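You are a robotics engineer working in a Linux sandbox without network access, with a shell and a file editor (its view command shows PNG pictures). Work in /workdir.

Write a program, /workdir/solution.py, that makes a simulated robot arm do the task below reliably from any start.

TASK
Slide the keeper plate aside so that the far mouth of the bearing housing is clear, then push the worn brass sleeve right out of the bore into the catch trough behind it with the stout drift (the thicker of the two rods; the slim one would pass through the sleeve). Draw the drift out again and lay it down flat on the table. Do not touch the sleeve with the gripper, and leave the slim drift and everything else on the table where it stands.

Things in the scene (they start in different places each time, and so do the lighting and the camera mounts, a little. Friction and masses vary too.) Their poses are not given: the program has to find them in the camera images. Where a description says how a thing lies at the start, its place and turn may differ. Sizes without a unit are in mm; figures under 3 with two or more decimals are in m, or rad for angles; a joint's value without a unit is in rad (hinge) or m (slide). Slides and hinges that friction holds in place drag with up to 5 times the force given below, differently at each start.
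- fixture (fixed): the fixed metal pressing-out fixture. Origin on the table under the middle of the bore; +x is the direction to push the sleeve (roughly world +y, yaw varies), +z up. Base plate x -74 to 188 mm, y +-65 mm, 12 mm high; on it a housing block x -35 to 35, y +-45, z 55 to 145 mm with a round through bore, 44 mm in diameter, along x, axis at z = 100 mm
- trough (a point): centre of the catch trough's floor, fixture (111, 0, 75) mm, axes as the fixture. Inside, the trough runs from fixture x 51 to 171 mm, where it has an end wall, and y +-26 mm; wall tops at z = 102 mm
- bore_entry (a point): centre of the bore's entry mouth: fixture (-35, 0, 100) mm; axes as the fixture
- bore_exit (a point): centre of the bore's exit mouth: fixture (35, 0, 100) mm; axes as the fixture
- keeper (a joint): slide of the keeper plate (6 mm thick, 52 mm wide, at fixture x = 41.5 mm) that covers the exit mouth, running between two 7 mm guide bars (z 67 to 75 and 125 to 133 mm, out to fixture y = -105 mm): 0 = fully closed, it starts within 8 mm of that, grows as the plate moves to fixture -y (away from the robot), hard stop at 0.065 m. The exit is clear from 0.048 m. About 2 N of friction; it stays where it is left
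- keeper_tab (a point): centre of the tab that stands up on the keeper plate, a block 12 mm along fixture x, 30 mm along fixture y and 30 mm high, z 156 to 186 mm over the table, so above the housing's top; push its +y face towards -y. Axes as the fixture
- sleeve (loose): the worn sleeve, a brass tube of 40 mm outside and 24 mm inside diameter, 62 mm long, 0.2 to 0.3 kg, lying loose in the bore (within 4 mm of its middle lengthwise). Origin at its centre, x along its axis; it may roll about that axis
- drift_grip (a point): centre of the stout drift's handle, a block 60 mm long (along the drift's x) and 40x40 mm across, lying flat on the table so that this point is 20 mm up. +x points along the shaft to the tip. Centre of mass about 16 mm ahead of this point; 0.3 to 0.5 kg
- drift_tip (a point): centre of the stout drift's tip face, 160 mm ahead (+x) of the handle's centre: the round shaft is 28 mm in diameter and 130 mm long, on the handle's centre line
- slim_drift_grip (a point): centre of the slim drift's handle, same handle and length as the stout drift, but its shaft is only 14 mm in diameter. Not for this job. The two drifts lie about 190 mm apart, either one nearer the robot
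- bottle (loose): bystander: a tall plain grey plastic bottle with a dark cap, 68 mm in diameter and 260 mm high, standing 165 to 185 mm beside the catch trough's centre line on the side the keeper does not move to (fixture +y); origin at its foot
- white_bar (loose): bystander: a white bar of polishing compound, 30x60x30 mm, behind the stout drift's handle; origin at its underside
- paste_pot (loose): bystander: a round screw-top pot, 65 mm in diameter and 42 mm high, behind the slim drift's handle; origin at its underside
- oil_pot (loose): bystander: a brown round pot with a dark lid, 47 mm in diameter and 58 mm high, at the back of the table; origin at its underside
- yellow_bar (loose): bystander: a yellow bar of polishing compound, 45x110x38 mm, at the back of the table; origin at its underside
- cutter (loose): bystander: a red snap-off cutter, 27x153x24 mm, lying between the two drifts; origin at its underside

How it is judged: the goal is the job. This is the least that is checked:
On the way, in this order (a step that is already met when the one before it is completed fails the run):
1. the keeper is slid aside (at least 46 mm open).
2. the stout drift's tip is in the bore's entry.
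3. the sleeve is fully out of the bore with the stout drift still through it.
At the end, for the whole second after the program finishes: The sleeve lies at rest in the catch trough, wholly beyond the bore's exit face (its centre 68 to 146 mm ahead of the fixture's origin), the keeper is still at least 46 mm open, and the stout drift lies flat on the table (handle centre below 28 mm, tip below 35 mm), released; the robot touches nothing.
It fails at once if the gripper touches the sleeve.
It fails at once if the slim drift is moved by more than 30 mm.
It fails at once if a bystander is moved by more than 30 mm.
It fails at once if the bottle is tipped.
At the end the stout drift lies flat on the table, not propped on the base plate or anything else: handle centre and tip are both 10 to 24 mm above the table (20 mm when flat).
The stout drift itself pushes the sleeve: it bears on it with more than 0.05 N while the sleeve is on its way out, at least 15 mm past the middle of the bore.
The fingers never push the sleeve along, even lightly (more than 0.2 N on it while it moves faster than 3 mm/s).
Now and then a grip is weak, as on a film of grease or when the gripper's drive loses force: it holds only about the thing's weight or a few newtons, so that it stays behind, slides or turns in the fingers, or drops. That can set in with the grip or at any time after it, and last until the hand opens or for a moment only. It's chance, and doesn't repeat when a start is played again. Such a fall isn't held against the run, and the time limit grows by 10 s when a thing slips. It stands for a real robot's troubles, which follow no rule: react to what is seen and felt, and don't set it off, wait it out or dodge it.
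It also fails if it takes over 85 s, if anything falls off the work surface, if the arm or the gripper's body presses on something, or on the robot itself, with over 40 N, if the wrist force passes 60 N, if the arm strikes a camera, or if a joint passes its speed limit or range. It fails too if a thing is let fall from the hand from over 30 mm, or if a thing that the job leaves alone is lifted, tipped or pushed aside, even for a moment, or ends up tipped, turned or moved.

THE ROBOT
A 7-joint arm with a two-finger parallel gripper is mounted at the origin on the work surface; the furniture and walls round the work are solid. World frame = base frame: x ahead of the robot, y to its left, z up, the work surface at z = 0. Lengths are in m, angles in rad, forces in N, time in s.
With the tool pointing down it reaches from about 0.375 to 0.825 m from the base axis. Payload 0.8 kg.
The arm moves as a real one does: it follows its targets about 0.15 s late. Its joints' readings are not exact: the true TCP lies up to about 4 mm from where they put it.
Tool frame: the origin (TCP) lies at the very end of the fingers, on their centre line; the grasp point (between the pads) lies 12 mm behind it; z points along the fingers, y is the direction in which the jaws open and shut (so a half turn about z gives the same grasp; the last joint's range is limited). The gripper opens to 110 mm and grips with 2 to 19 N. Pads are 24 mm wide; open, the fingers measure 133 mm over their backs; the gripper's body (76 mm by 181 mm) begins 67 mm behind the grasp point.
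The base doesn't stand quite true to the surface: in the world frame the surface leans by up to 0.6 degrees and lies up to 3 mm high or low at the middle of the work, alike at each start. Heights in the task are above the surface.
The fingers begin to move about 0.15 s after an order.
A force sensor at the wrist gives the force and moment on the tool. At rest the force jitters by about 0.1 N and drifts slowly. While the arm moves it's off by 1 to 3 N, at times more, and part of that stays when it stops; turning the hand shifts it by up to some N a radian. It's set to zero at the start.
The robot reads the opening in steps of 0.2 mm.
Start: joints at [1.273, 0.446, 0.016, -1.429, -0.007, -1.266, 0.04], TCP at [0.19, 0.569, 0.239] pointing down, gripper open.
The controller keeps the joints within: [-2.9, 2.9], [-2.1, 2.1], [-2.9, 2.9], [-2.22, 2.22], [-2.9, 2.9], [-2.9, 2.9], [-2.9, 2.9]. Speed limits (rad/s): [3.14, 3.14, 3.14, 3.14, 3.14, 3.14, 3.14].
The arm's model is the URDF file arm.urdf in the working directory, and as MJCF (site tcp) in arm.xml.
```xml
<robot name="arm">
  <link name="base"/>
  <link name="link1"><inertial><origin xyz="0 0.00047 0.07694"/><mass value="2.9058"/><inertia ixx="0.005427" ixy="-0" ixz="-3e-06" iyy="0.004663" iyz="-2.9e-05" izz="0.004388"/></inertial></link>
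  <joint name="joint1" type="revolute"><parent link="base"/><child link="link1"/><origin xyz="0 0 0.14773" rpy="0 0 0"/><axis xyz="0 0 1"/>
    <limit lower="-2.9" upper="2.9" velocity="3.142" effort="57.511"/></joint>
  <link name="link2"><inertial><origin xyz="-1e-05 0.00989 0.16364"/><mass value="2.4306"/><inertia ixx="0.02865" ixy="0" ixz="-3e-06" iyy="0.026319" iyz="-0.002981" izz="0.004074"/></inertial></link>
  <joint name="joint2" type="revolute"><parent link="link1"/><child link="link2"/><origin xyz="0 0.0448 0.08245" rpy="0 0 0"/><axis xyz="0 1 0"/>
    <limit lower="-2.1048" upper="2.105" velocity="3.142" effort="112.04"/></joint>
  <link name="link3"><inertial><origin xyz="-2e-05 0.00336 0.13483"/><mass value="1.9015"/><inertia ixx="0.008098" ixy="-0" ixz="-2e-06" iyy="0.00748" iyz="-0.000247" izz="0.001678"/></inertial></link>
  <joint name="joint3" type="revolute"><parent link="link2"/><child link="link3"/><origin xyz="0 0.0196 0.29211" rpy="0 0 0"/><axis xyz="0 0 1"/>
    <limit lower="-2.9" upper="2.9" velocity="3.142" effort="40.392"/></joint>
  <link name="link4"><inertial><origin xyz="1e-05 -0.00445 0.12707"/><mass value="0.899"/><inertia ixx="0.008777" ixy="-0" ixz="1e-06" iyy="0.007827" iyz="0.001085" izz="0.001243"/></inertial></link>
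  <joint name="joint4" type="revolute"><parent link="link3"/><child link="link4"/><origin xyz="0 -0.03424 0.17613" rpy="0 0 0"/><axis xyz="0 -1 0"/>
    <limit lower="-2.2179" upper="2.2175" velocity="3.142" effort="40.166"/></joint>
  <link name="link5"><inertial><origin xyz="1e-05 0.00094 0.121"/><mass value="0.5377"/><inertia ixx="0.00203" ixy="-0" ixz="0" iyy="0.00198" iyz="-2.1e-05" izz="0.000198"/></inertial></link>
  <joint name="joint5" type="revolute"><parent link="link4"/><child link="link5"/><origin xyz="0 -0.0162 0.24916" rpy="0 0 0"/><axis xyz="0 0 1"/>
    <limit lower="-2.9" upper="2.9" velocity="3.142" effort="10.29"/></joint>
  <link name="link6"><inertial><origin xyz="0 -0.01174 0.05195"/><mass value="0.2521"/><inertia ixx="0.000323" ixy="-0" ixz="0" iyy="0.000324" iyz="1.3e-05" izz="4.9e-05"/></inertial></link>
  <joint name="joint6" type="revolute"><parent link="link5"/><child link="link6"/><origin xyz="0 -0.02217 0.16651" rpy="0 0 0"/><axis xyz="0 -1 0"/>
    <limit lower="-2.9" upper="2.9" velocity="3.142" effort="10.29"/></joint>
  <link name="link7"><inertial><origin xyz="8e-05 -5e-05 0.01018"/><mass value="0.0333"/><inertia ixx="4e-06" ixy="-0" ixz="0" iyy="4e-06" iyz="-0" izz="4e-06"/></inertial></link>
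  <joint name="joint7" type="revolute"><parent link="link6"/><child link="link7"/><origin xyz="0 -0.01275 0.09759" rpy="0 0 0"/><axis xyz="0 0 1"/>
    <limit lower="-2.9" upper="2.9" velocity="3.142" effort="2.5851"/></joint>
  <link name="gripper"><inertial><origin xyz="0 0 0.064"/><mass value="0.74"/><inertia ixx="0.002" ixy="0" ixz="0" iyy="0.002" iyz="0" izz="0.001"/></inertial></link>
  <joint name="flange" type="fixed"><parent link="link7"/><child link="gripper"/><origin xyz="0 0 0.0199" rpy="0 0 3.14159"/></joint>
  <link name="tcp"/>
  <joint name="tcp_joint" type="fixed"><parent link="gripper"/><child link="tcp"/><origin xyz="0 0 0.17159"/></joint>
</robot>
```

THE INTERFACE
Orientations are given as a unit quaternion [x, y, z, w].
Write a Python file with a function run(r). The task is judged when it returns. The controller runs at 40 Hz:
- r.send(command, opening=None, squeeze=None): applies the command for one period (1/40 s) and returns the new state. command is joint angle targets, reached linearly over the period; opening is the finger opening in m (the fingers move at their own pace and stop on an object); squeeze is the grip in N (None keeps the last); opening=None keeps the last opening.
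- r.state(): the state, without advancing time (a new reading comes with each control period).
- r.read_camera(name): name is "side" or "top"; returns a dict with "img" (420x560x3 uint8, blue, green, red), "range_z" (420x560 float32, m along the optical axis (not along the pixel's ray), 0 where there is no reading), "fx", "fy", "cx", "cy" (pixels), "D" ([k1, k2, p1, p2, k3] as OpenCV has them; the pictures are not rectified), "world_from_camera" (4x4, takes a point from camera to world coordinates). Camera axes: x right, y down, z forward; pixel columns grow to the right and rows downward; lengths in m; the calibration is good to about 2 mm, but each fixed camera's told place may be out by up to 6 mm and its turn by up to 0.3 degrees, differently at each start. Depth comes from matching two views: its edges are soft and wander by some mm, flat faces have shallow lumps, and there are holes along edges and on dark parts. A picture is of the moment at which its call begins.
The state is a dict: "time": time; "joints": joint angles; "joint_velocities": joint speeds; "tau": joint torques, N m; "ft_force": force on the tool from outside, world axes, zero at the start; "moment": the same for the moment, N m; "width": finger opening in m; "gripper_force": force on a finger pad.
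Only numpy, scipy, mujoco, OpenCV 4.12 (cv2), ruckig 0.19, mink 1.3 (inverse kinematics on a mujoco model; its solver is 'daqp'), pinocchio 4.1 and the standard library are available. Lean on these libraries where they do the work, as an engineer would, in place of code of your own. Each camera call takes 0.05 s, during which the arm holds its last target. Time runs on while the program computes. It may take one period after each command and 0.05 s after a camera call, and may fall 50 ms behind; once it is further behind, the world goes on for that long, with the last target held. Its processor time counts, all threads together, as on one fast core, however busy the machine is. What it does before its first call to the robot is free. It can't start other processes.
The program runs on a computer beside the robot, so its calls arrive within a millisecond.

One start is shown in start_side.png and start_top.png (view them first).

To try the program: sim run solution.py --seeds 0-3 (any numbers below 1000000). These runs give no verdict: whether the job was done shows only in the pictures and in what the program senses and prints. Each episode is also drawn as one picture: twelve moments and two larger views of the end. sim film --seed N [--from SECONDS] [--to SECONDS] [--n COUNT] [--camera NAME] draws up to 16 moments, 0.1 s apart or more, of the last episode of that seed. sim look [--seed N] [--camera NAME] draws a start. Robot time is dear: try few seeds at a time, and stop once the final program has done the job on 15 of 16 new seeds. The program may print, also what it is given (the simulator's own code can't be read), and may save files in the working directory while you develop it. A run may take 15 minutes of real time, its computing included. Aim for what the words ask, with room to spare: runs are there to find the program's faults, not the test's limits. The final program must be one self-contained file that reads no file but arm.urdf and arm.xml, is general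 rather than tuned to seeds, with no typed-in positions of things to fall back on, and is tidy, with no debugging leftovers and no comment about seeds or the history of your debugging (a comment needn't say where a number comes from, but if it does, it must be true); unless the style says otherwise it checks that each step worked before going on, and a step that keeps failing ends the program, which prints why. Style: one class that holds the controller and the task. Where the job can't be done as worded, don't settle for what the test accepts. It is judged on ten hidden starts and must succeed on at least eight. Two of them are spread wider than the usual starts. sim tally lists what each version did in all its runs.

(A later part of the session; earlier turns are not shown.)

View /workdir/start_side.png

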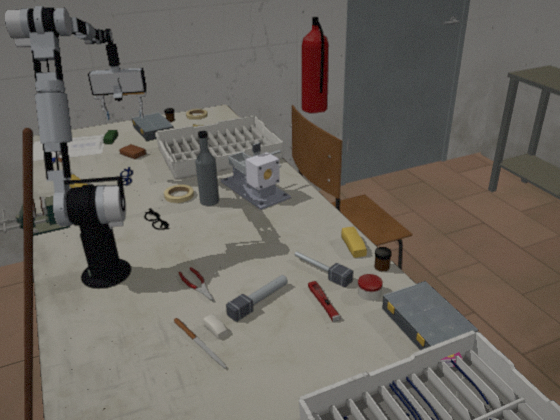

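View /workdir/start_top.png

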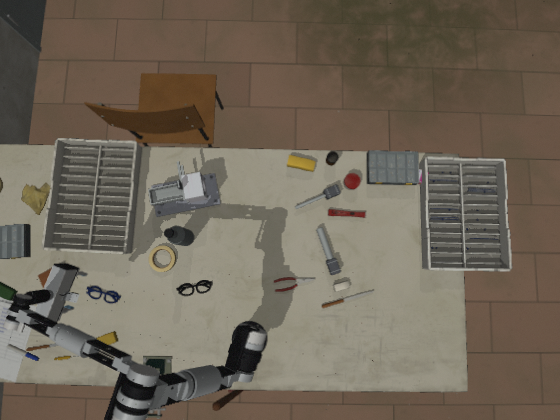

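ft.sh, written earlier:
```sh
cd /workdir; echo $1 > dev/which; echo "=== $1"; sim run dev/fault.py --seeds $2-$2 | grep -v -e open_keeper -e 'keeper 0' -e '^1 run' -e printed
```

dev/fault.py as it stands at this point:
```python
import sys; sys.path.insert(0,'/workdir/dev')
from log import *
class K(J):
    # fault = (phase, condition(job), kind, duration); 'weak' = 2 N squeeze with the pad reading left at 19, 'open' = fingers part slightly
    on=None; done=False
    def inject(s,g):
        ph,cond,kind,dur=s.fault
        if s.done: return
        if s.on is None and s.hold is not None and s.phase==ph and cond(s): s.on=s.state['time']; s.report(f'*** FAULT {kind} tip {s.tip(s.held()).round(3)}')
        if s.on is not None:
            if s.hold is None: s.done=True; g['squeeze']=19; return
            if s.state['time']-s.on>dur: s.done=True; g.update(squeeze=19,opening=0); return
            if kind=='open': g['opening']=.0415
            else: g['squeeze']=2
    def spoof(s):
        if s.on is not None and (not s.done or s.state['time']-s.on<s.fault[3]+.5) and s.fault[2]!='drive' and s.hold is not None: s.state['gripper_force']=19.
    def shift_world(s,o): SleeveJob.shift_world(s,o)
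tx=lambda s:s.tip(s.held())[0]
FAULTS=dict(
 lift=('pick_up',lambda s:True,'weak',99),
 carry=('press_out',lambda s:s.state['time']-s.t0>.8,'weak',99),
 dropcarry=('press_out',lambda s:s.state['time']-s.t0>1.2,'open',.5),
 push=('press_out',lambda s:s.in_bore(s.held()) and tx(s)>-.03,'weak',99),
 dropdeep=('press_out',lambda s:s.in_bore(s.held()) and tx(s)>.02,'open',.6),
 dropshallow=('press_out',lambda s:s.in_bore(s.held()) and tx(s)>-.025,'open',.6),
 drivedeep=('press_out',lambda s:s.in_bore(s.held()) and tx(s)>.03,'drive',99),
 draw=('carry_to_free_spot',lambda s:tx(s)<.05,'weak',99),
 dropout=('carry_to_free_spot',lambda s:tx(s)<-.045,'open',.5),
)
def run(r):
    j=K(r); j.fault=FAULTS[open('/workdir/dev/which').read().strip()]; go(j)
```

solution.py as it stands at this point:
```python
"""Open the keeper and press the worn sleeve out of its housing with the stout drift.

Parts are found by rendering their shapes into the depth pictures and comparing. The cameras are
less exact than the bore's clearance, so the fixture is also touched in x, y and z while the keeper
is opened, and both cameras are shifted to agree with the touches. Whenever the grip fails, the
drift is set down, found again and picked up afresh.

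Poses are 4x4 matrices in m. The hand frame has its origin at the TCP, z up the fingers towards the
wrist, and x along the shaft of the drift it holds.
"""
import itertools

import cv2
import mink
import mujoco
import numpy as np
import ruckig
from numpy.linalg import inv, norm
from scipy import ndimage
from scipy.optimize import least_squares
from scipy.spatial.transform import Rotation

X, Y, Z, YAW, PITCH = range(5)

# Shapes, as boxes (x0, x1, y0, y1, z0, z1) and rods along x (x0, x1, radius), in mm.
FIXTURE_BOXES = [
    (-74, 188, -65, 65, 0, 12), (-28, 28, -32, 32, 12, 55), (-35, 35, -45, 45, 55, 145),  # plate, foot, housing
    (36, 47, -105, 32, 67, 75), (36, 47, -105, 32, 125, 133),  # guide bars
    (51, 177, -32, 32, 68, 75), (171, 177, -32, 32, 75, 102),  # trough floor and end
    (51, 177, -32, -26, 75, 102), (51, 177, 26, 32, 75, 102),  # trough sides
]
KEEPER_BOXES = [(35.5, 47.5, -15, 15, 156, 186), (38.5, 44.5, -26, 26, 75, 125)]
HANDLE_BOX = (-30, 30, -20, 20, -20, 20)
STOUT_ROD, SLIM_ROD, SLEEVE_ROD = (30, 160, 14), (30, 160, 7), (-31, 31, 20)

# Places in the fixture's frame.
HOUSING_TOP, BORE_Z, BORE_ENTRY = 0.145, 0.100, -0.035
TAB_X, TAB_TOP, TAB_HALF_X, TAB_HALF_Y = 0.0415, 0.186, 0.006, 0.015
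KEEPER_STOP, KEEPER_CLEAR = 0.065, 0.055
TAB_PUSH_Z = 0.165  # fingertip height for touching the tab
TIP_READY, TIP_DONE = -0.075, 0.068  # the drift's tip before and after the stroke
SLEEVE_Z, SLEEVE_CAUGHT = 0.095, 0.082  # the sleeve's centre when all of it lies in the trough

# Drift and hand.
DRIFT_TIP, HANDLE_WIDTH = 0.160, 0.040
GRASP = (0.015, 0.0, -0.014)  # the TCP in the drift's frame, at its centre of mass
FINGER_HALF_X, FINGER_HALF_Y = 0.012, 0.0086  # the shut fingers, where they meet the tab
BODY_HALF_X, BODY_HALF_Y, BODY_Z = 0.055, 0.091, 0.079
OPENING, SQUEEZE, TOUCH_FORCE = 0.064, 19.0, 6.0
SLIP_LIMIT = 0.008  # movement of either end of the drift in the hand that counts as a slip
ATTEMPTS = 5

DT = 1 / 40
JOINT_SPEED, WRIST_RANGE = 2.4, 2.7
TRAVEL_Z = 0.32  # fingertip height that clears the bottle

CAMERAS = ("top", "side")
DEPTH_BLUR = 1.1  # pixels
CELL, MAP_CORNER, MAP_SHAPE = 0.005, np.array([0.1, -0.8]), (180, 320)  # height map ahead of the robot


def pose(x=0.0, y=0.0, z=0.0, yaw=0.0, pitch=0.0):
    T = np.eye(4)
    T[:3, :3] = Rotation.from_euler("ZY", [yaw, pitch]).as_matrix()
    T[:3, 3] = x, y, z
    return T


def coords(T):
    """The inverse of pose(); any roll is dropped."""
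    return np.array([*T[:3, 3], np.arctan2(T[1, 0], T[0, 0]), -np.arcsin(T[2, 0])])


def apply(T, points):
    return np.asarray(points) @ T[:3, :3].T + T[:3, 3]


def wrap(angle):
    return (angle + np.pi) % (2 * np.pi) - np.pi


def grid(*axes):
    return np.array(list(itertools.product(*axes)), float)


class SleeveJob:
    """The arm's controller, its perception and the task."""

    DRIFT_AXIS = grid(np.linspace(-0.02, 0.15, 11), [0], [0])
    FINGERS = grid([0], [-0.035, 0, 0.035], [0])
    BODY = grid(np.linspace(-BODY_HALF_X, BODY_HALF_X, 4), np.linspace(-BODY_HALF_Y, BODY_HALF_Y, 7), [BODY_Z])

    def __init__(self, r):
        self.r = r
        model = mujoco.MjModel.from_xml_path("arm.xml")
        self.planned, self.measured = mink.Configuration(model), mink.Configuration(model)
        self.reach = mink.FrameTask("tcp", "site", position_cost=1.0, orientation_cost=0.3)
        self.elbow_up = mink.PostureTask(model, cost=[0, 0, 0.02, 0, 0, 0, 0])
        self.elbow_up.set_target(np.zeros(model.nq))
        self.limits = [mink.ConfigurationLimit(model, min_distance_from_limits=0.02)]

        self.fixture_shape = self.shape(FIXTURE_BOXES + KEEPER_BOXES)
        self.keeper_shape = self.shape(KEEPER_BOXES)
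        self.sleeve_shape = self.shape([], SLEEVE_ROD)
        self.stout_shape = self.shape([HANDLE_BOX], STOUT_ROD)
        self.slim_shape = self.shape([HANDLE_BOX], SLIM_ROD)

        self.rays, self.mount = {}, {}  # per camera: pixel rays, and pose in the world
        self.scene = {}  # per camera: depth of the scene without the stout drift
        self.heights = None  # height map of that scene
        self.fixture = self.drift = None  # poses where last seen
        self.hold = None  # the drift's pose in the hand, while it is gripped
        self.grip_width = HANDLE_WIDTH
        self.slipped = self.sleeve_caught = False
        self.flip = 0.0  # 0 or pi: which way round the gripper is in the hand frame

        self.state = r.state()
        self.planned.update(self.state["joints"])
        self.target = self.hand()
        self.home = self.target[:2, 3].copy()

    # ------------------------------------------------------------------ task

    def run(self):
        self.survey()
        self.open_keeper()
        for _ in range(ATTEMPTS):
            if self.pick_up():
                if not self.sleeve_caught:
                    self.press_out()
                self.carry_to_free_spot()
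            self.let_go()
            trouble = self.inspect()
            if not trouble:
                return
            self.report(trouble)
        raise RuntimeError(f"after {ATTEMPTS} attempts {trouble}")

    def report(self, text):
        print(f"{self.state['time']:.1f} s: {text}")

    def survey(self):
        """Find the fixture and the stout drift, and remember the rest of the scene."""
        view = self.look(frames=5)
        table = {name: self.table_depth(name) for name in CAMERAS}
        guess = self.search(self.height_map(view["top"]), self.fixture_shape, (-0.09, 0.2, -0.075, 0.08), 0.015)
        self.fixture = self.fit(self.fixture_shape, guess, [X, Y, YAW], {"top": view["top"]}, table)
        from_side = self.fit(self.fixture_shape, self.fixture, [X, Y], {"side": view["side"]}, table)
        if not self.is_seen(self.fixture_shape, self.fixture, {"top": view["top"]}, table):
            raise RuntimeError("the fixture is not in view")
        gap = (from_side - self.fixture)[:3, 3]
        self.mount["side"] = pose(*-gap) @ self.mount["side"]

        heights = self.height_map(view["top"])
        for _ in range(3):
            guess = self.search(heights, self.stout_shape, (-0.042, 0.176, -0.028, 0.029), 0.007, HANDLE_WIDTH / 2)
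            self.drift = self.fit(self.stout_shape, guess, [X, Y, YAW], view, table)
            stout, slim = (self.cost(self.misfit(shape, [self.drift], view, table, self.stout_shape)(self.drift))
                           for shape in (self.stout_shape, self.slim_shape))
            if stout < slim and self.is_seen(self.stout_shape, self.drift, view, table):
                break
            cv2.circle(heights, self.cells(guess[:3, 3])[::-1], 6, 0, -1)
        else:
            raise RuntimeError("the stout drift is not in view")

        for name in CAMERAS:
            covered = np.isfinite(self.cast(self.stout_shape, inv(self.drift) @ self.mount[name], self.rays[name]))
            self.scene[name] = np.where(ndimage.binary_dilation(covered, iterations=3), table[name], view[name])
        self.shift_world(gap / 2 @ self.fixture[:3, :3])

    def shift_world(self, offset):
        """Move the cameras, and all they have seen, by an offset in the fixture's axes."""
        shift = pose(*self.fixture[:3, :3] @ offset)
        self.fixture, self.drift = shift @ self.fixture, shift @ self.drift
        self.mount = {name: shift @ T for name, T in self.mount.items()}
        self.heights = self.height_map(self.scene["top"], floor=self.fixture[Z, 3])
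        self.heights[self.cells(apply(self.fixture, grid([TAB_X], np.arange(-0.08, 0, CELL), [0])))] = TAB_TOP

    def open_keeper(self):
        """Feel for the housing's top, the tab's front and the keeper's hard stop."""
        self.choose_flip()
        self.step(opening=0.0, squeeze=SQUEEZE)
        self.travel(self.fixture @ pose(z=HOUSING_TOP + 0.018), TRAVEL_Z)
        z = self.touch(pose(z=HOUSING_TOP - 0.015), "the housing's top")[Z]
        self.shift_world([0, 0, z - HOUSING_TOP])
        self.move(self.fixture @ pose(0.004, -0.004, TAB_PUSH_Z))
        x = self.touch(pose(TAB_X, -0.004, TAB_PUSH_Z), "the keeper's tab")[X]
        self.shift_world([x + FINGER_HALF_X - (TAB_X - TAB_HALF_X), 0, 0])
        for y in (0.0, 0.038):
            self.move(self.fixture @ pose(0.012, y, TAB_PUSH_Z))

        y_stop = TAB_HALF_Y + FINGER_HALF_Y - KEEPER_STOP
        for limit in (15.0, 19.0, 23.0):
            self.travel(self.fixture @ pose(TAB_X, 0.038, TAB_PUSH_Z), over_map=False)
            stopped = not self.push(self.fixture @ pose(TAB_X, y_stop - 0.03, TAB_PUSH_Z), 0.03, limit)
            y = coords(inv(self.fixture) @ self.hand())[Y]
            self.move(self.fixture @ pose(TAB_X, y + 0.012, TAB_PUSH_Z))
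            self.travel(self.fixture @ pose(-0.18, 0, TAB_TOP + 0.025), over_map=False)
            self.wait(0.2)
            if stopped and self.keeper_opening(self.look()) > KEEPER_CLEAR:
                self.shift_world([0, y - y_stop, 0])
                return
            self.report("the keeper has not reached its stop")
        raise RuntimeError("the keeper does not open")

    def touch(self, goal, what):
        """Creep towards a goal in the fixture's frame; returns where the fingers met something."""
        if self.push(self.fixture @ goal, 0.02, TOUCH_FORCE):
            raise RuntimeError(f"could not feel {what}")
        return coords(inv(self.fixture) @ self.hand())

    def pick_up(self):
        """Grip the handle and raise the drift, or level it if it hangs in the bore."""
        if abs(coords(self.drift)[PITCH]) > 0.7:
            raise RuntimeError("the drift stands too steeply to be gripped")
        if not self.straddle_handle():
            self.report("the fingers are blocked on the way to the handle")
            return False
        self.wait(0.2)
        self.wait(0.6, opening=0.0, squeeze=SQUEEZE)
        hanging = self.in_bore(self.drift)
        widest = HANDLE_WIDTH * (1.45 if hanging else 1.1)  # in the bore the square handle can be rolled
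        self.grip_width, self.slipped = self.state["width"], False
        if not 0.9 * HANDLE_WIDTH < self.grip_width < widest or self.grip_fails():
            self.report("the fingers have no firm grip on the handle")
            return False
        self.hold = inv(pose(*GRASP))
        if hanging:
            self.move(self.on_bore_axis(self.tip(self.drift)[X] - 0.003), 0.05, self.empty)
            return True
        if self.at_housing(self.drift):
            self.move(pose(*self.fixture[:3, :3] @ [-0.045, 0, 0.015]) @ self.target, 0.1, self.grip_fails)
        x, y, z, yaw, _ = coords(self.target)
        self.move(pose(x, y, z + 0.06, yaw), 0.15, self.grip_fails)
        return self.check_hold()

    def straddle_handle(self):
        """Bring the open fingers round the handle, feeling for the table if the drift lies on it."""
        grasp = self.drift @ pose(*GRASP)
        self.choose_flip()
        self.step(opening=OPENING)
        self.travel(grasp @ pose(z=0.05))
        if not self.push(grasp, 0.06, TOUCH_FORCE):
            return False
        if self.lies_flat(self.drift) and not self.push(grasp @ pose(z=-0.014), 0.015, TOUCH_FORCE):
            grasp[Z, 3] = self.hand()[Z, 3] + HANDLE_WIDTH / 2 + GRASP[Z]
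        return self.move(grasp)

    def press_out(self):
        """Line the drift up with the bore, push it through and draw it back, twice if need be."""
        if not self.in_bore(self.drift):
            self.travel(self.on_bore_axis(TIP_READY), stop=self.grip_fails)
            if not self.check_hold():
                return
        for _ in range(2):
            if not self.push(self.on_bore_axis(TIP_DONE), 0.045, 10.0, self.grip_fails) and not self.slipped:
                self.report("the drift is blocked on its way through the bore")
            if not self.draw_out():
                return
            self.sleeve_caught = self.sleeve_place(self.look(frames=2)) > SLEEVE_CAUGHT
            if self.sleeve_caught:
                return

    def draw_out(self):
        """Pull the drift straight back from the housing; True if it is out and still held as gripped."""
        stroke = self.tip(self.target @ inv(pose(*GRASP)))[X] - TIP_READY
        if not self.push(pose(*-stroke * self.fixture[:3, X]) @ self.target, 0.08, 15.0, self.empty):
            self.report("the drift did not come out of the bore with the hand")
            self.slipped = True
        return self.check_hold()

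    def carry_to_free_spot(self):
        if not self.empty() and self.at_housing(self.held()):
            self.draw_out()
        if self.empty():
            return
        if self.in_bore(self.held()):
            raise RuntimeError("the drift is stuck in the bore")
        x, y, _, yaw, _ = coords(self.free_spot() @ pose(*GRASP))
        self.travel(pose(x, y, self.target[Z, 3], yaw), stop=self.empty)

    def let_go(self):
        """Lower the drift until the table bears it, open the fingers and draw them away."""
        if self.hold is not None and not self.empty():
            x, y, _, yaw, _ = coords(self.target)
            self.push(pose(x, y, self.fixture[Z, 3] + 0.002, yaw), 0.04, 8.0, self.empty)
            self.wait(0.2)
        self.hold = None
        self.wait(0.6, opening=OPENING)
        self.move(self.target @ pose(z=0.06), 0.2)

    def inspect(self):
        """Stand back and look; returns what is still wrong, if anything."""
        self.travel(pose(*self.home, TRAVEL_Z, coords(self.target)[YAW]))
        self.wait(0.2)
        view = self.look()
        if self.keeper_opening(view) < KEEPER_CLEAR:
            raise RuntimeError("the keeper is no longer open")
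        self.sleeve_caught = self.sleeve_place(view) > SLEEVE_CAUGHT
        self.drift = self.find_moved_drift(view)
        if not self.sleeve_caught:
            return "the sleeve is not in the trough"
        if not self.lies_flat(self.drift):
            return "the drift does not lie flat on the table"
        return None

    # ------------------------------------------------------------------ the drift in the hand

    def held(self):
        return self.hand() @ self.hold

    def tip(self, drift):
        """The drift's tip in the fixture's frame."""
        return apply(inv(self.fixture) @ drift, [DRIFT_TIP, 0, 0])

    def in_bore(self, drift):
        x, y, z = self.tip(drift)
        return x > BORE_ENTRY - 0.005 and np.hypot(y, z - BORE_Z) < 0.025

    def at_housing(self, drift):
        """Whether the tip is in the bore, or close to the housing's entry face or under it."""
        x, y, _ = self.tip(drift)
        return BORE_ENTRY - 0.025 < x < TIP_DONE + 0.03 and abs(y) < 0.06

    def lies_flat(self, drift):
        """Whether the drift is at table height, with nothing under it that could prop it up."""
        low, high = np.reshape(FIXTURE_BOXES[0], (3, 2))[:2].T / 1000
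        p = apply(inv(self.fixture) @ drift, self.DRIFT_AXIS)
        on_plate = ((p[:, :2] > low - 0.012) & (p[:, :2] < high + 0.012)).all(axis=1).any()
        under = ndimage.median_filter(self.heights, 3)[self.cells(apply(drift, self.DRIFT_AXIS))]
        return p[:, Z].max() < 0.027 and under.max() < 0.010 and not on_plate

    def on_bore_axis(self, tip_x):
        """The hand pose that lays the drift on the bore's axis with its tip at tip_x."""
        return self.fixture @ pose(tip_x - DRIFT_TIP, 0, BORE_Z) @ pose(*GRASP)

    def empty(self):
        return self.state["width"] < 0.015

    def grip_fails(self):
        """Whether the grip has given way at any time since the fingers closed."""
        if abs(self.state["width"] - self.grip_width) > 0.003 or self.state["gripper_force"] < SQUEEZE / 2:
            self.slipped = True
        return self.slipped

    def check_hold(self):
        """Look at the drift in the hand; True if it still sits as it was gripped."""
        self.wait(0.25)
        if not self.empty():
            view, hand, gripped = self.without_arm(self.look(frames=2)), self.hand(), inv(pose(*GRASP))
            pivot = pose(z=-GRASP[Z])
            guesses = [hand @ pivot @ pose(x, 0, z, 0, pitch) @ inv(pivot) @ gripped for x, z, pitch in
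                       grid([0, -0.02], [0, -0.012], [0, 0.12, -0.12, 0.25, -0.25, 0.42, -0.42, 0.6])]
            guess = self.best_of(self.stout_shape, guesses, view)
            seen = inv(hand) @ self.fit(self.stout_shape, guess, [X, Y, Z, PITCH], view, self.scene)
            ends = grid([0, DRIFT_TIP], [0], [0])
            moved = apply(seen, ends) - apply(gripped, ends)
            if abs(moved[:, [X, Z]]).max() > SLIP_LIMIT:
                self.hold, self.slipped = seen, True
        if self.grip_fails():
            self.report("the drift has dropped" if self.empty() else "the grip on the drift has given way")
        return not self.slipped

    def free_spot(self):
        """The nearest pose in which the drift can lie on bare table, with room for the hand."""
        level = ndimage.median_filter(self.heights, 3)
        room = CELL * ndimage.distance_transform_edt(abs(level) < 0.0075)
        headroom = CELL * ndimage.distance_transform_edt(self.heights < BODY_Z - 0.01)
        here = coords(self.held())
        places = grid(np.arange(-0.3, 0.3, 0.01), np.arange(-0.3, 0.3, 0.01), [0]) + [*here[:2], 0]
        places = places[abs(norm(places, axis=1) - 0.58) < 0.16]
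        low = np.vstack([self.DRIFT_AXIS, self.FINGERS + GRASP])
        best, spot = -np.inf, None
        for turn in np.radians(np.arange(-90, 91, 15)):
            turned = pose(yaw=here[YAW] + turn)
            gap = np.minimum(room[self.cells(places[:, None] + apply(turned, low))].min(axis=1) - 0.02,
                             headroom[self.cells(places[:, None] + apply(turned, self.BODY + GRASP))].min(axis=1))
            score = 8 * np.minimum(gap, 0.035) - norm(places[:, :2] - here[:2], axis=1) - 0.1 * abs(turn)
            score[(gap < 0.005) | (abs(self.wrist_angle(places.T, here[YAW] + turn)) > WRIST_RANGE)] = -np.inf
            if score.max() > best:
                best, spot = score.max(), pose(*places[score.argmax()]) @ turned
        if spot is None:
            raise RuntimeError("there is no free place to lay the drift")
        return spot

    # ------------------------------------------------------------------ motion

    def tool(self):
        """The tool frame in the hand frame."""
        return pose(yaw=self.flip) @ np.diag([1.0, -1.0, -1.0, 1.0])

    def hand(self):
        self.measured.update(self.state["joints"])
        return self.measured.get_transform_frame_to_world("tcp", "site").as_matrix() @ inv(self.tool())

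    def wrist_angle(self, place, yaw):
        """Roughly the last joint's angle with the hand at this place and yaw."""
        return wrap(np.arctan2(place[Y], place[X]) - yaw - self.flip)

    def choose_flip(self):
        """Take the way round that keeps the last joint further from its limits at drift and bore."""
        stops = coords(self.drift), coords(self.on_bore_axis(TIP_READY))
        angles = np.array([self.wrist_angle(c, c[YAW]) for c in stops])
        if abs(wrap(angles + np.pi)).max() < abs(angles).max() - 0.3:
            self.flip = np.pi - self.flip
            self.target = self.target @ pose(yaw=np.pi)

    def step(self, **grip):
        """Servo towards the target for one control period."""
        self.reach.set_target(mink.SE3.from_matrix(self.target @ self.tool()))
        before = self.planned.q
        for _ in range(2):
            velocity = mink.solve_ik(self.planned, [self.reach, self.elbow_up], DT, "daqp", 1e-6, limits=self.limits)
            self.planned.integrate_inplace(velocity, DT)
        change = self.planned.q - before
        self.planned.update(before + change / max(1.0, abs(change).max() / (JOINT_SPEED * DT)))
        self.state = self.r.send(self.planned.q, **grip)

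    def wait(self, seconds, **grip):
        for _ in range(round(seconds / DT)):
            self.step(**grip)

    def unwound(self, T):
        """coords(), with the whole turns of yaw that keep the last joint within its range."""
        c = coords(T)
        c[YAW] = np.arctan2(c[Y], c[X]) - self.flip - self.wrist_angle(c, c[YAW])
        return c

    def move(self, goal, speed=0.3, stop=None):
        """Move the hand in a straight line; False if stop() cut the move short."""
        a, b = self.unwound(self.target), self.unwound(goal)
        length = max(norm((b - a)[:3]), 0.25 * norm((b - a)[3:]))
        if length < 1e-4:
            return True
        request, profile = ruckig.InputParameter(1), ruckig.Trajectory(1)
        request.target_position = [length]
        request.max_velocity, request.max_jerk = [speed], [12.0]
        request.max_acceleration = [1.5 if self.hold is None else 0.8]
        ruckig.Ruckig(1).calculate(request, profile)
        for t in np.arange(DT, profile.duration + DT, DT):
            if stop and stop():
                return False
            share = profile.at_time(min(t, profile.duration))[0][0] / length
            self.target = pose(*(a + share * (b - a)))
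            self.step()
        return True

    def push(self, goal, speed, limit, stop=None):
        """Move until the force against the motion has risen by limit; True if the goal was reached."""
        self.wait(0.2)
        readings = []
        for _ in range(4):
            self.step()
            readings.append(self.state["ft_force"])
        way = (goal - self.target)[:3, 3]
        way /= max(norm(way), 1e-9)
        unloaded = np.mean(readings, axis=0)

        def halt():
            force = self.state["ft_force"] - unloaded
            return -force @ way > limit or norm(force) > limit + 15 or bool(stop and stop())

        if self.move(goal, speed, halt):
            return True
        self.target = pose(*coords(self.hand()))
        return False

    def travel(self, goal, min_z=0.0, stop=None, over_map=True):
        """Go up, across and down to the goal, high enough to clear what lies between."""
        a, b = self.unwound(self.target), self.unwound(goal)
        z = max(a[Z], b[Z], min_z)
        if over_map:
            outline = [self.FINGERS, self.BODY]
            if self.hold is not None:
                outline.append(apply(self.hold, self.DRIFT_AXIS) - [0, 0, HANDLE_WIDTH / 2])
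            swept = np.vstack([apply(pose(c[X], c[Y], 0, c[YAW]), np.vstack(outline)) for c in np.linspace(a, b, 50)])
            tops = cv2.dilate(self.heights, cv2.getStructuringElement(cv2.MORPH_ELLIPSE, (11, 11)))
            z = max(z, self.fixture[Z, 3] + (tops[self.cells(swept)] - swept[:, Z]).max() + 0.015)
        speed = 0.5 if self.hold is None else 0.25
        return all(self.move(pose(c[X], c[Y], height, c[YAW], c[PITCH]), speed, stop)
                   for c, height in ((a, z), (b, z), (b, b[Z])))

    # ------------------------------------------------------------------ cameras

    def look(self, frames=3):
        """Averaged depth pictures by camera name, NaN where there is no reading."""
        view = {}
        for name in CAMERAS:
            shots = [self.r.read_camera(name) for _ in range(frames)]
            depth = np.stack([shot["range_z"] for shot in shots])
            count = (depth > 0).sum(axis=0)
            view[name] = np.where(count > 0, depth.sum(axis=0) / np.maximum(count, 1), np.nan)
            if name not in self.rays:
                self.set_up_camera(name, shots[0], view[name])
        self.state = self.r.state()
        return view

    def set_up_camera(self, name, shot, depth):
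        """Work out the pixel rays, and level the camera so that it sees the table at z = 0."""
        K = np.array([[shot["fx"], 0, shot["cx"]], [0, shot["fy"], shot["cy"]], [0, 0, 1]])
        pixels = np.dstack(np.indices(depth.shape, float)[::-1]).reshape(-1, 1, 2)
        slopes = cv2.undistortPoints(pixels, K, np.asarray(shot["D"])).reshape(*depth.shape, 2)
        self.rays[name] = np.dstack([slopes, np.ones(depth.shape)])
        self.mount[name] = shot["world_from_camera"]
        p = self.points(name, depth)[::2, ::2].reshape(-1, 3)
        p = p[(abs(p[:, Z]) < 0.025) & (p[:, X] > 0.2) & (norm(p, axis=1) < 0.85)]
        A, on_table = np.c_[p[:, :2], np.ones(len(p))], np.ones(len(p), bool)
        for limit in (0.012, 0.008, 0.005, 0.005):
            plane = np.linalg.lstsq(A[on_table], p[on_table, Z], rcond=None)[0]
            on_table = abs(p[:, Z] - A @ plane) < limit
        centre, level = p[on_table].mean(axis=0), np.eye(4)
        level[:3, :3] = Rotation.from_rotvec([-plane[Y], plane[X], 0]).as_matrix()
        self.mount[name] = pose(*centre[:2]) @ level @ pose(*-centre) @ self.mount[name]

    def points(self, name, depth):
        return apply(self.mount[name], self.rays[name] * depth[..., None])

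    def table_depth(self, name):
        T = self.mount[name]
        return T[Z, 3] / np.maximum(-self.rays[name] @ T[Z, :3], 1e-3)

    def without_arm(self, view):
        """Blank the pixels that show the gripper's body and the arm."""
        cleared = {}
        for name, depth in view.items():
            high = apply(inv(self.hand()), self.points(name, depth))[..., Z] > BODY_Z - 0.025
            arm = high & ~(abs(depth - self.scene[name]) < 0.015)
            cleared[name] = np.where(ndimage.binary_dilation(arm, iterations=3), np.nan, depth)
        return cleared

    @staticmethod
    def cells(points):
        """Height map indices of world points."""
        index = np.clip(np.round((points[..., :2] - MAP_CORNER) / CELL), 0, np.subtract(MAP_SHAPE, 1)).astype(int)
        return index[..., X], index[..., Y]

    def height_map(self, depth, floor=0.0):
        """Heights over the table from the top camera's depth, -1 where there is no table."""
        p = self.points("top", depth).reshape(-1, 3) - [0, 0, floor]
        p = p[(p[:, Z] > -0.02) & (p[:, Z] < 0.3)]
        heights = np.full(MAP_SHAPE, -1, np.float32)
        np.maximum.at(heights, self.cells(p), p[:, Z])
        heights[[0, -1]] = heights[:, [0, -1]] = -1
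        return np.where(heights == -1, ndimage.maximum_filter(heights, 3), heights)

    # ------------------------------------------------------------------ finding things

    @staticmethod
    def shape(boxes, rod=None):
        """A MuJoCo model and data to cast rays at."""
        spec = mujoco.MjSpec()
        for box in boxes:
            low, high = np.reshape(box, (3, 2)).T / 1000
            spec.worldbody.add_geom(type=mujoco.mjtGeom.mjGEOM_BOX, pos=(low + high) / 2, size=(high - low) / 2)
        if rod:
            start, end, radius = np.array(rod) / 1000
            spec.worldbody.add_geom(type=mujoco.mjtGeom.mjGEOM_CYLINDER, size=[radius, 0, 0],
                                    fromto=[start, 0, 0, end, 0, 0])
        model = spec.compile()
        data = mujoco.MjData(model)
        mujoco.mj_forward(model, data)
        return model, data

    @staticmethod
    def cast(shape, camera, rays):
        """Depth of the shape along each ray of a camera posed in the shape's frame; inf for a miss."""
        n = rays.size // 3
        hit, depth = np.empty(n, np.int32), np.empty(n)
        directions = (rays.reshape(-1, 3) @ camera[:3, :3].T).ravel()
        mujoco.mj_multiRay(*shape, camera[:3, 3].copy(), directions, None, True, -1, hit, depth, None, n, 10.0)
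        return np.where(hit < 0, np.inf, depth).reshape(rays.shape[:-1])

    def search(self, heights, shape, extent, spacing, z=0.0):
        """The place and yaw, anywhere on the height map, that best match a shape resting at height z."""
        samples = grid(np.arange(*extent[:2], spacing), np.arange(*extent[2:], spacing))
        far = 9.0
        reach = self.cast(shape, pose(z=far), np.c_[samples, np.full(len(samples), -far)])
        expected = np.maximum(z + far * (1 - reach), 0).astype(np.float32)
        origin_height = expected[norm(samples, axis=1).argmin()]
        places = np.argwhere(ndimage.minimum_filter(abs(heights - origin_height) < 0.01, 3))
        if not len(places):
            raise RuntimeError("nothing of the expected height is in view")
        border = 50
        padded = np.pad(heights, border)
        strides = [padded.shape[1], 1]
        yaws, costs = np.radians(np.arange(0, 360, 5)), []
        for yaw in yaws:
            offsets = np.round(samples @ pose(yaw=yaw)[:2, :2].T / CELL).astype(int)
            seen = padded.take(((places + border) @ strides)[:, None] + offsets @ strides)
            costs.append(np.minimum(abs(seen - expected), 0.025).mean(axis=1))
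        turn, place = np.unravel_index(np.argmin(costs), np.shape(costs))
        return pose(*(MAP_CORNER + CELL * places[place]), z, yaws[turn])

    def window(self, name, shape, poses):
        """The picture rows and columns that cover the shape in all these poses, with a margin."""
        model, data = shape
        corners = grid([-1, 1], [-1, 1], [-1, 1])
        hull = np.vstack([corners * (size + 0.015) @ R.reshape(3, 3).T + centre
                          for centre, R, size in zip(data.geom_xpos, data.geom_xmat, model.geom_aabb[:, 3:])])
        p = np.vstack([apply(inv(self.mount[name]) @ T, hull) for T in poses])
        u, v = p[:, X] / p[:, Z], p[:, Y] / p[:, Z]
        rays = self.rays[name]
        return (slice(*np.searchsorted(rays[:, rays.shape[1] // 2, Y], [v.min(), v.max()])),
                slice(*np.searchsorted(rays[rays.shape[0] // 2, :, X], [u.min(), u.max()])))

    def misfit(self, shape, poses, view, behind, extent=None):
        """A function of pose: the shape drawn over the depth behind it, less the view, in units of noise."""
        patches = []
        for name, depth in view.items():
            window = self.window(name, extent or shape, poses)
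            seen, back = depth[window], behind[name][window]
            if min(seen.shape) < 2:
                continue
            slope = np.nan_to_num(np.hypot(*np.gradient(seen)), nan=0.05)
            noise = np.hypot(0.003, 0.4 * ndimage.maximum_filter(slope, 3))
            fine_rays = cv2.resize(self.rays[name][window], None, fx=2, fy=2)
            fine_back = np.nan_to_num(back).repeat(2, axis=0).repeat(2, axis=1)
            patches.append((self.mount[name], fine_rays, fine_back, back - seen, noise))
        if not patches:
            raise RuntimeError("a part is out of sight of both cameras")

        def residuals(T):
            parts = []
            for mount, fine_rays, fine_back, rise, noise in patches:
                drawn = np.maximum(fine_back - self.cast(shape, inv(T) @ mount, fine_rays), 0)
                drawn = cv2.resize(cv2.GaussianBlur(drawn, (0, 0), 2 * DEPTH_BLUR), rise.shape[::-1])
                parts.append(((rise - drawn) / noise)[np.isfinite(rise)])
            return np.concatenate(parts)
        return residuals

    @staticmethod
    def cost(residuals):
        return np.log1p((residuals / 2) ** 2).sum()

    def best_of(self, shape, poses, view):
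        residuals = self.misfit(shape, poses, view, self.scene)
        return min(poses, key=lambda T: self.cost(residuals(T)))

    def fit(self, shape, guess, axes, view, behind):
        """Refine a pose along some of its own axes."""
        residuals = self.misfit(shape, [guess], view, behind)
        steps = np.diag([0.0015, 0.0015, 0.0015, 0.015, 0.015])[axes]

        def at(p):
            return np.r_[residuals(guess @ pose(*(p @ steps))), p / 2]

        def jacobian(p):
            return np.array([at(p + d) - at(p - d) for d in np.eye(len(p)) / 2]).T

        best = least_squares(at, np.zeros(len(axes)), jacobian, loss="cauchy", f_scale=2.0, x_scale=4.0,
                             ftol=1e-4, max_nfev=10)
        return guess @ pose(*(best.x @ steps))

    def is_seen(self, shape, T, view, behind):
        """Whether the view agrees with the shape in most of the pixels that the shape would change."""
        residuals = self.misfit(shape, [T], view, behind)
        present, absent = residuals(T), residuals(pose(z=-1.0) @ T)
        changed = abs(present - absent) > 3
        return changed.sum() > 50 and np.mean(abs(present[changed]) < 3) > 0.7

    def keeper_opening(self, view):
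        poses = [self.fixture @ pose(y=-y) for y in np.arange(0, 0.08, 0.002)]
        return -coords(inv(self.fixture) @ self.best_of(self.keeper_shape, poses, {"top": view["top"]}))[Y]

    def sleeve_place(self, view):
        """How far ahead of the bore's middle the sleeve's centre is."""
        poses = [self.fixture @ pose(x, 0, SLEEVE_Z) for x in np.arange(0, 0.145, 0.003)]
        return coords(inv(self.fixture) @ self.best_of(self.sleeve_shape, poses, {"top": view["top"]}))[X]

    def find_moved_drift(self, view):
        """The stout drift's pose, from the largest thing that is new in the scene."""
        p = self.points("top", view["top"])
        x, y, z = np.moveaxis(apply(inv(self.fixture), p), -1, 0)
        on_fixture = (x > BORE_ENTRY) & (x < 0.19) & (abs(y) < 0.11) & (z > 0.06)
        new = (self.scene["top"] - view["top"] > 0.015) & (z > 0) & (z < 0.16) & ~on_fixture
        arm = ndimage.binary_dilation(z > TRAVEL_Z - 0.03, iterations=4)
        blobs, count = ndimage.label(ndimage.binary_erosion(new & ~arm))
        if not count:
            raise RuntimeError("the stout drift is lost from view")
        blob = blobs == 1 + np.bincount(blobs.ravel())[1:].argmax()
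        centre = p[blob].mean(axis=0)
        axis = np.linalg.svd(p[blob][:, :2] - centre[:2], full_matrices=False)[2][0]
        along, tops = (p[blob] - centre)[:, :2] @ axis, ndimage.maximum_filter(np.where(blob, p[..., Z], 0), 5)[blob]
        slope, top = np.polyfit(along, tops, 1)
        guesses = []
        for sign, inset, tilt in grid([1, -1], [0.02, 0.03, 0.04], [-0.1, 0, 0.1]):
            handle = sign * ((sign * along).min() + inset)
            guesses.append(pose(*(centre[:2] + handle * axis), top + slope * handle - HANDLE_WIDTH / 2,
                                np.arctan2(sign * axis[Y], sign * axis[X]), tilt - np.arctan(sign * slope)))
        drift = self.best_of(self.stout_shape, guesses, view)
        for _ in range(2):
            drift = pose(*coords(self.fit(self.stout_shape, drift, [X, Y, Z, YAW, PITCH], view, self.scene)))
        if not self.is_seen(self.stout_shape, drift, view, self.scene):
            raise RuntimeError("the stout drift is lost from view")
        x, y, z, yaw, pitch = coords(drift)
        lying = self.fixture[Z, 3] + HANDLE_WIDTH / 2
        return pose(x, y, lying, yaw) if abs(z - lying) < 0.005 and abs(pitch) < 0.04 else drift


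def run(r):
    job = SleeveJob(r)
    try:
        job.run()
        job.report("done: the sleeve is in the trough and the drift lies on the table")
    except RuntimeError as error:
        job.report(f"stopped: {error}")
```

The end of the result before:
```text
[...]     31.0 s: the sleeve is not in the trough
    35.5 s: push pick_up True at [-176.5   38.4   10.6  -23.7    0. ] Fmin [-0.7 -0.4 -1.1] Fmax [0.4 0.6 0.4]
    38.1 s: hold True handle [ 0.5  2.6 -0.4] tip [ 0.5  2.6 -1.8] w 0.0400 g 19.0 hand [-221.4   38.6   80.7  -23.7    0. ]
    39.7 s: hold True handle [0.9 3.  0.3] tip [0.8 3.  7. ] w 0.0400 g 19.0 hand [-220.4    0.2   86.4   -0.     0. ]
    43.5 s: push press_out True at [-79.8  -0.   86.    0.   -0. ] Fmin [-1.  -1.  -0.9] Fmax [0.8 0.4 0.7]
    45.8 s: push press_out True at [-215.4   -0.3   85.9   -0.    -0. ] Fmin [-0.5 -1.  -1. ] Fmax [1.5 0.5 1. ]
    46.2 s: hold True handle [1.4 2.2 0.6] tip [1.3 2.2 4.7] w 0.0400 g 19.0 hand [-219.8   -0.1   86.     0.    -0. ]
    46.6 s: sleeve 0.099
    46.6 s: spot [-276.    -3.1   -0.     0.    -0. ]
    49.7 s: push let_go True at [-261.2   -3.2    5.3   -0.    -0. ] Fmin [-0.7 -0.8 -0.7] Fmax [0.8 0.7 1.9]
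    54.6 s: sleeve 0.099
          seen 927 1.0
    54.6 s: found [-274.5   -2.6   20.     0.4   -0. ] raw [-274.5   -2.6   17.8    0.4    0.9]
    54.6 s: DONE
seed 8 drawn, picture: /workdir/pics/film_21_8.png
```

```bash
cd /workdir; python - <<'E'
s=open('solution.py').read()
def rep(a,b):
    global s
    assert s.count(a)==1,a
    s=s.replace(a,b)
rep("self.tip(self.target @ inv(pose(*GRASP)))[X]","self.tip(self.target @ self.hold)[X]")
rep('''        self.grip_width = HANDLE_WIDTH
''','''        self.grip_width = HANDLE_WIDTH
        self.tip_rise = 0.0  # how much higher the held tip is than the grasp alone would put it
''')
rep('self.grip_width, self.slipped = self.state["width"], False','self.grip_width, self.tip_rise, self.slipped = self.state["width"], 0.0, False')
rep("0, BORE_Z) @ pose(*GRASP)","0, BORE_Z - self.tip_rise) @ pose(*GRASP)")
rep('''                self.hold, self.slipped = seen, True
''','''                self.hold, self.slipped = seen, True
            else:
                self.tip_rise = moved[1, Z] / 2  # the cameras and the grasp are trusted equally
''')
rep('''        guesses = []
        for sign''','''        floor = self.fixture[Z, 3]
        guesses = [pose(z=floor) @ self.search_drift(self.height_map(view["top"], floor))]
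        for sign''')
rep("guess = self.search(heights, self.stout_shape, (-0.042, 0.176, -0.028, 0.029), 0.007, HANDLE_WIDTH / 2)","guess = self.search_drift(heights)")
rep('''    def window(self''','''    def search_drift(self, heights):
        return self.search(heights, self.stout_shape, (-0.042, 0.176, -0.028, 0.029), 0.007, HANDLE_WIDTH / 2)

    def window(self''')
rep("lying = self.fixture[Z, 3] + HANDLE_WIDTH / 2","lying = floor + HANDLE_WIDTH / 2")
rep("cv2.circle(heights, self.cells(guess[:3, 3])[::-1], 6, 0, -1)","heights[self.cells(apply(guess, grid(*2 * [np.arange(-0.03, 0.03, CELL / 2)], [0])))] = 0")
rep('''            self.report("the drift did not come out of the bore with the hand")
            self.slipped = True
''','''            self.slipped = True
''')
rep('"""The stout drift\'s pose, from the largest thing that is new in the scene."""','"""The stout drift\'s pose, lying or tilted, starting from the largest thing that is new in the scene."""')
open('solution.py','w').write(s)
s=open('dev/fault.py').read()
s=s.replace(" draw=('carry_to_free_spot',lambda s:tx(s)<.05,'weak',99),"," hang=('press_out',lambda s:s.in_bore(s.held()) and tx(s)>.058,'open',.6),\n wander=('press_out',lambda s:s.state['time']-s.t0>.9,'open',.5),")
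s=s.replace("dropout=('carry_to_free_spot',lambda s:tx(s)<-.045","dropout=('carry_to_free_spot',lambda s:s.state['time']-s.t0>.2")
open('dev/fault.py','w').write(s)
E
bash dev/ft.sh hang 9; bash dev/ft.sh wander 1; bash dev/ft.sh drivedeep 10; bash dev/ft.sh dropout 11
```

```text
=== hang
seed 9: ran (39.4 s, 1.23 s of it while the program computed)
  peaks (forces smoothed over 0.04 s; joint_speed as a share of its limit): {'wrist_N': 21.35, 'joint_speed': 0.59}
          seen 1766 0.99
          seen 1151 0.99
    0.5 s: fixture [620.4 184.4   0.   78.5  -0. ] drift [ 384.9 -353.4   20.    91.3   -0. ]
    17.5 s: push pick_up True at [-559.4  126.7   10.6   12.9   -0. ] Fmin [-0.7 -0.6 -0.9] Fmax [0.2 0.5 0.9]
    18.5 s: push pick_up False at [-559.5  126.6   -1.5   12.9   -0. ] Fmin [-0.3 -0.2 -0.8] Fmax [ 1.7  2.5 10.5]
    20.7 s: hold True handle [-0.4  1.8  2.8] tip [-0.4  1.8  0.9] w 0.0400 g 19.0 hand [-559.1  126.9   64.    12.9   -0. ]
    23.6 s: hold True handle [0.4 2.1 0.5] tip [ 0.4  2.1 -2.7] w 0.0400 g 19.0 hand [-220.3    0.1   85.7   -0.    -0. ]
    27.2 s: *** FAULT open tip [ 0.058 -0.     0.101]
    27.3 s: push press_out True at [-80.3  -0.2  87.3  -0.    0. ] Fmin [-1.4 -0.9 -0.7] Fmax [1.  1.  0.7]
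    29.6 s: push press_out True at [-216.    -0.    87.4   -0.     0. ] Fmin [-1.5 -0.4 -6.6] Fmax [3.9 2.7 2. ]
    30.1 s: the grip on the drift has given way
    30.1 s: hold False handle [ -5.1   3.1 -22.9] tip [-9.4  3.1 13.7] w 0.0402 g 18.7 hand [-220.3   -0.    87.4   -0.     0. ]
    30.1 s: spot [-273.8   16.6   -0.3   -0.    -0. ]
    32.9 s: push let_go False at [-258.8   15.8   25.5   -0.    -0. ] Fmin [-0.8 -1.1 -0.5] Fmax [ 0.9  3.7 19.1]
    37.7 s: sleeve 0.096
          seen 780 1.0
    37.7 s: found [-282.6   17.4   20.     0.1   -0. ] raw [-282.6   17.4   17.5    0.1   -0.3]
    37.7 s: DONE
seed 9 drawn, picture: /workdir/pics/film_22_9.png
=== wander
seed 1: ran (79.83 s, 2.38 s of it while the program computed)
  peaks (forces smoothed over 0.04 s; joint_speed as a share of its limit): {'wrist_N': 22.45, 'joint_speed': 0.52}
          seen 1797 0.99
          seen 1116 1.0
    0.5 s: fixture [580.8  90.6   0.  104.8  -0. ] drift [ 381.9 -339.8   20.    83.5   -0. ]
    17.5 s: push pick_up True at [-351.2  296.8   10.5  -21.3   -0. ] Fmin [-0.4 -0.6 -0.8] Fmax [0.9 0.4 0.8]
    18.5 s: push pick_up False at [-351.3  296.8   -1.2  -21.3   -0. ] Fmin [-0.8 -0.3 -0.3] Fmax [ 1.8  1.6 10.5]
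    20.3 s: the drift has dropped
    20.3 s: hold False handle [  3.8   6.  -52.9] tip [  3.8   6.1 -52.7] w 0.0005 g 0.0 hand [-352.   296.5   58.9  -21.3    0.1]
    25.2 s: sleeve -0.000
          seen 1074 1.0
    25.2 s: found [-364.   305.6   20.   -21.6   -0. ] raw [-364.   305.6   18.1  -21.6   -0.1]
    25.2 s: the sleeve is not in the trough
    30.1 s: push pick_up True at [-350.   300.1   10.5  -21.6   -0. ] Fmin [-0.8 -0.4 -0.4] Fmax [0.3 1.  0.8]
    31.1 s: push pick_up False at [-350.1  300.1   -1.2  -21.5   -0. ] Fmin [-0.9 -0.2 -0.4] Fmax [ 1.9  1.5 10.4]
    32.9 s: the drift has dropped
    32.9 s: hold False handle [  0.4   0.8 -54.8] tip [  0.4   0.8 -54.4] w 0.0005 g 0.0 hand [-350.7  299.5   58.9  -21.6    0.1]
    37.8 s: sleeve -0.000
          seen 1074 1.0
    37.8 s: found [-363.3  308.3   20.   -22.    -0. ] raw [-363.3  308.3   18.   -22.    -0.4]
    37.8 s: the sleeve is not in the trough
    42.7 s: push pick_up True at [-349.3  302.7   10.5  -22.    -0. ] Fmin [-0.5 -1.  -0.4] Fmax [0.8 0.4 0.6]
    43.7 s: push pick_up False at [-349.3  302.6   -1.2  -22.    -0. ] Fmin [-0.4 -0.6 -0.3] Fmax [ 2.1  0.7 10.4]
    45.9 s: hold True handle [-0.3  3.   1.3] tip [-0.3  3.   3.1] w 0.0400 g 19.0 hand [-348.9  302.9   64.3  -22.    -0. ]
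    46.8 s: *** FAULT open tip [-0.208  0.235  0.1  ]
    47.8 s: the drift has dropped
    47.8 s: hold False handle [-112.8  210.4  -20.5] tip [-118.6  167.5  -18.4] w 0.0030 g 0.0 hand [-258.7   88.    86.8   -6.5    0.1]
    52.5 s: sleeve -0.000
          seen 981 1.0
    52.5 s: found [-319.6  245.4   20.   -22.3   -0. ] raw [-319.6  245.4   19.7  -22.3    1.2]
    52.5 s: the sleeve is not in the trough
    57.3 s: push pick_up True at [-305.7  239.7   10.5  -22.3   -0. ] Fmin [-0.6 -0.3 -1.4] Fmax [0.8 0.6 0.8]
    58.2 s: push pick_up False at [-305.7  239.7   -1.2  -22.3   -0. ] Fmin [-0.6 -0.6 -0.4] Fmax [ 2.2  2.  10.9]
    60.4 s: hold True handle [-0.2  1.9  0.2] tip [-0.3  1.9 -4.6] w 0.0400 g 19.0 hand [-305.5  240.1   64.4  -22.4   -0. ]
    62.9 s: hold True handle [ 0.2  2.3 -0. ] tip [0.2 2.3 3.4] w 0.0400 g 19.0 hand [-220.4    0.4   88.6   -0.1    0. ]
    66.7 s: push press_out True at [-80.    0.   84.4   0.    0. ] Fmin [-1.1 -0.4 -0.5] Fmax [1.1 1.1 1.4]
    68.9 s: push press_out True at [-216.    -0.    84.3   -0.     0. ] Fmin [-0.4 -1.2 -0.6] Fmax [1.7 1.  1. ]
    69.4 s: hold True handle [-0.6  3.   0.9] tip [-0.7  3.   3.3] w 0.0400 g 19.0 hand [-220.     0.    84.3    0.     0. ]
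    69.7 s: sleeve 0.099
    69.7 s: spot [-254.7  160.3    0.     0.    -0. ]
    73.3 s: push let_go True at [-239.8  160.4    5.4   -0.    -0. ] Fmin [-0.5 -0.9 -0.7] Fmax [0.8 0.6 1. ]
    78.2 s: sleeve 0.099
          seen 1001 1.0
    78.2 s: found [-254.8  160.1   20.     0.5   -0. ] raw [-254.8  160.1   16.7    0.5    0.4]
    78.2 s: DONE
seed 1 drawn, picture: /workdir/pics/film_23_1.png
=== drivedeep
seed 10: ran (56.06 s, 1.38 s of it while the program computed)
  peaks (forces smoothed over 0.04 s; joint_speed as a share of its limit): {'wrist_N': 22.47, 'joint_speed': 0.63}
          seen 1769 1.0
          seen 1048 1.0
    0.5 s: fixture [580.4 157.7   0.   77.9  -0. ] drift [ 379.6 -294.3   20.    78.4   -0. ]
    17.6 s: push pick_up True at [-468.9  101.8   10.5    0.6   -0. ] Fmin [-0.9 -0.4 -0.8] Fmax [0.8 0.7 0.7]
    18.6 s: push pick_up False at [-468.9  101.7   -1.4    0.6   -0. ] Fmin [-0.5 -0.5 -0.2] Fmax [1.  1.9 7.6]
    20.8 s: hold True handle [0.4 3.7 1.9] tip [0.4 3.7 1.2] w 0.0400 g 18.9 hand [-468.9  102.3   64.1    0.5   -0. ]
    23.3 s: hold True handle [-2.4  2.6  1. ] tip [-2.5  2.6 -6.4] w 0.0400 g 18.9 hand [-220.6    0.1   85.6   -0.1    0. ]
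    26.2 s: *** FAULT drive tip [ 0.03  -0.     0.102]
    26.3 s: push press_out False at [-113.6   -0.1   88.3    0.     0. ] Fmin [-1.3 -1.1 -0.9] Fmax [0.4 0.9 0.6]
    27.0 s: push press_out False at [-128.8   -2.1   88.7   -0.    -0. ] Fmin [-0.6 -0.3 -0.9] Fmax [1.1 0.5 3.5]
    27.2 s: the drift has dropped
    27.2 s: hold False handle [-90.1   3.3  -2.5] tip [-90.3   3.5  -9.9] w 0.0005 g 0.0 hand [-132.9   -0.9   89.1   -0.2    0. ]
    31.5 s: sleeve 0.063
          seen 884 1.0
    31.5 s: found [-158.4   -4.8   28.7    2.5  -26.7] raw [-158.4   -4.8   28.7    2.5  -26.7]
    31.5 s: the sleeve is not in the trough
    35.9 s: push pick_up True at [-140.6   -4.    27.     2.5  -26.7] Fmin [-0.8 -0.8 -0.7] Fmax [0.8 0.6 0.6]
    41.5 s: push press_out True at [-80.5  -0.   86.    0.   -0. ] Fmin [-1.6 -0.9 -0.8] Fmax [0.2 0.6 0.8]
    43.8 s: push press_out True at [-215.8    0.    86.    -0.     0. ] Fmin [-0.3 -0.6 -0.6] Fmax [1.4 1.  0.9]
    44.2 s: hold True handle [0.2 1.4 1.5] tip [0.2 1.4 1.7] w 0.0400 g 19.0 hand [-219.8   -0.    86.     0.    -0. ]
    44.6 s: sleeve 0.099
    44.6 s: spot [-224.3  -48.9   -0.2  -30.    -0. ]
    48.1 s: push let_go True at [-211.6  -56.4    5.2  -30.     0. ] Fmin [-0.9 -0.8 -0.8] Fmax [0.3 0.6 1. ]
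    54.5 s: sleeve 0.099
          seen 824 1.0
    54.5 s: found [-224.1  -48.6   20.   -29.3   -0. ] raw [-224.1  -48.6   17.9  -29.3    0.2]
    54.5 s: DONE
seed 10 drawn, picture: /workdir/pics/film_24_10.png
=== dropout
seed 11: ran (38.05 s, 1.32 s of it while the program computed)
  peaks (forces smoothed over 0.04 s; joint_speed as a share of its limit): {'wrist_N': 21.44, 'joint_speed': 0.7}
          seen 1790 1.0
          seen 1119 0.98
    0.5 s: fixture [517.5 213.    0.   73.6  -0. ] drift [ 395.2 -289.8   20.    90.3   -0. ]
    18.2 s: push pick_up True at [-502.6  -19.9   10.6   16.6   -0. ] Fmin [-0.3 -0.7 -0.7] Fmax [1.  0.7 0.7]
    19.2 s: push pick_up False at [-502.3  -20.1   -1.6   16.7   -0. ] Fmin [-0.1 -0.2 -0.2] Fmax [ 1.3  2.2 11.9]
    21.4 s: hold True handle [-1.4  1.   2.4] tip [-1.4  1.   2.6] w 0.0400 g 19.0 hand [-502.1  -19.7   64.    16.7   -0.1]
    24.0 s: hold True handle [-4.3  1.1  2.1] tip [-4.3  1.1 -3.1] w 0.0400 g 19.0 hand [-220.3   -0.    84.9   -0.    -0. ]
    27.8 s: push press_out True at [-80.2  -0.2  87.5  -0.    0. ] Fmin [-1.7 -0.8 -0.6] Fmax [0.4 0.7 0.7]
    30.0 s: push press_out True at [-215.8    0.1   87.5   -0.    -0. ] Fmin [-0.3 -0.7 -0.7] Fmax [1.5 0.9 1. ]
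    30.5 s: hold True handle [-2.7  0.6  1.2] tip [-2.7  0.6 -2.3] w 0.0400 g 19.0 hand [-219.8    0.    87.5    0.    -0. ]
    30.8 s: sleeve 0.096
    30.8 s: spot [-278.8    8.    -0.4    0.    -0. ]
    31.0 s: *** FAULT open tip [-0.075  0.     0.102]
    31.9 s: push let_go False at [-263.7    7.3   87.2    0.    -0.1] Fmin [-0.2 -0.2 -0.2] Fmax [0.1 0.3 0.4]
    36.4 s: sleeve 0.096
          seen 789 1.0
    36.4 s: found [-260.3   63.6   20.   -10.7   -0. ] raw [-260.3   63.6   16.   -10.7   -0.1]
    36.4 s: DONE
seed 11 drawn, picture: /workdir/pics/film_25_11.png
```

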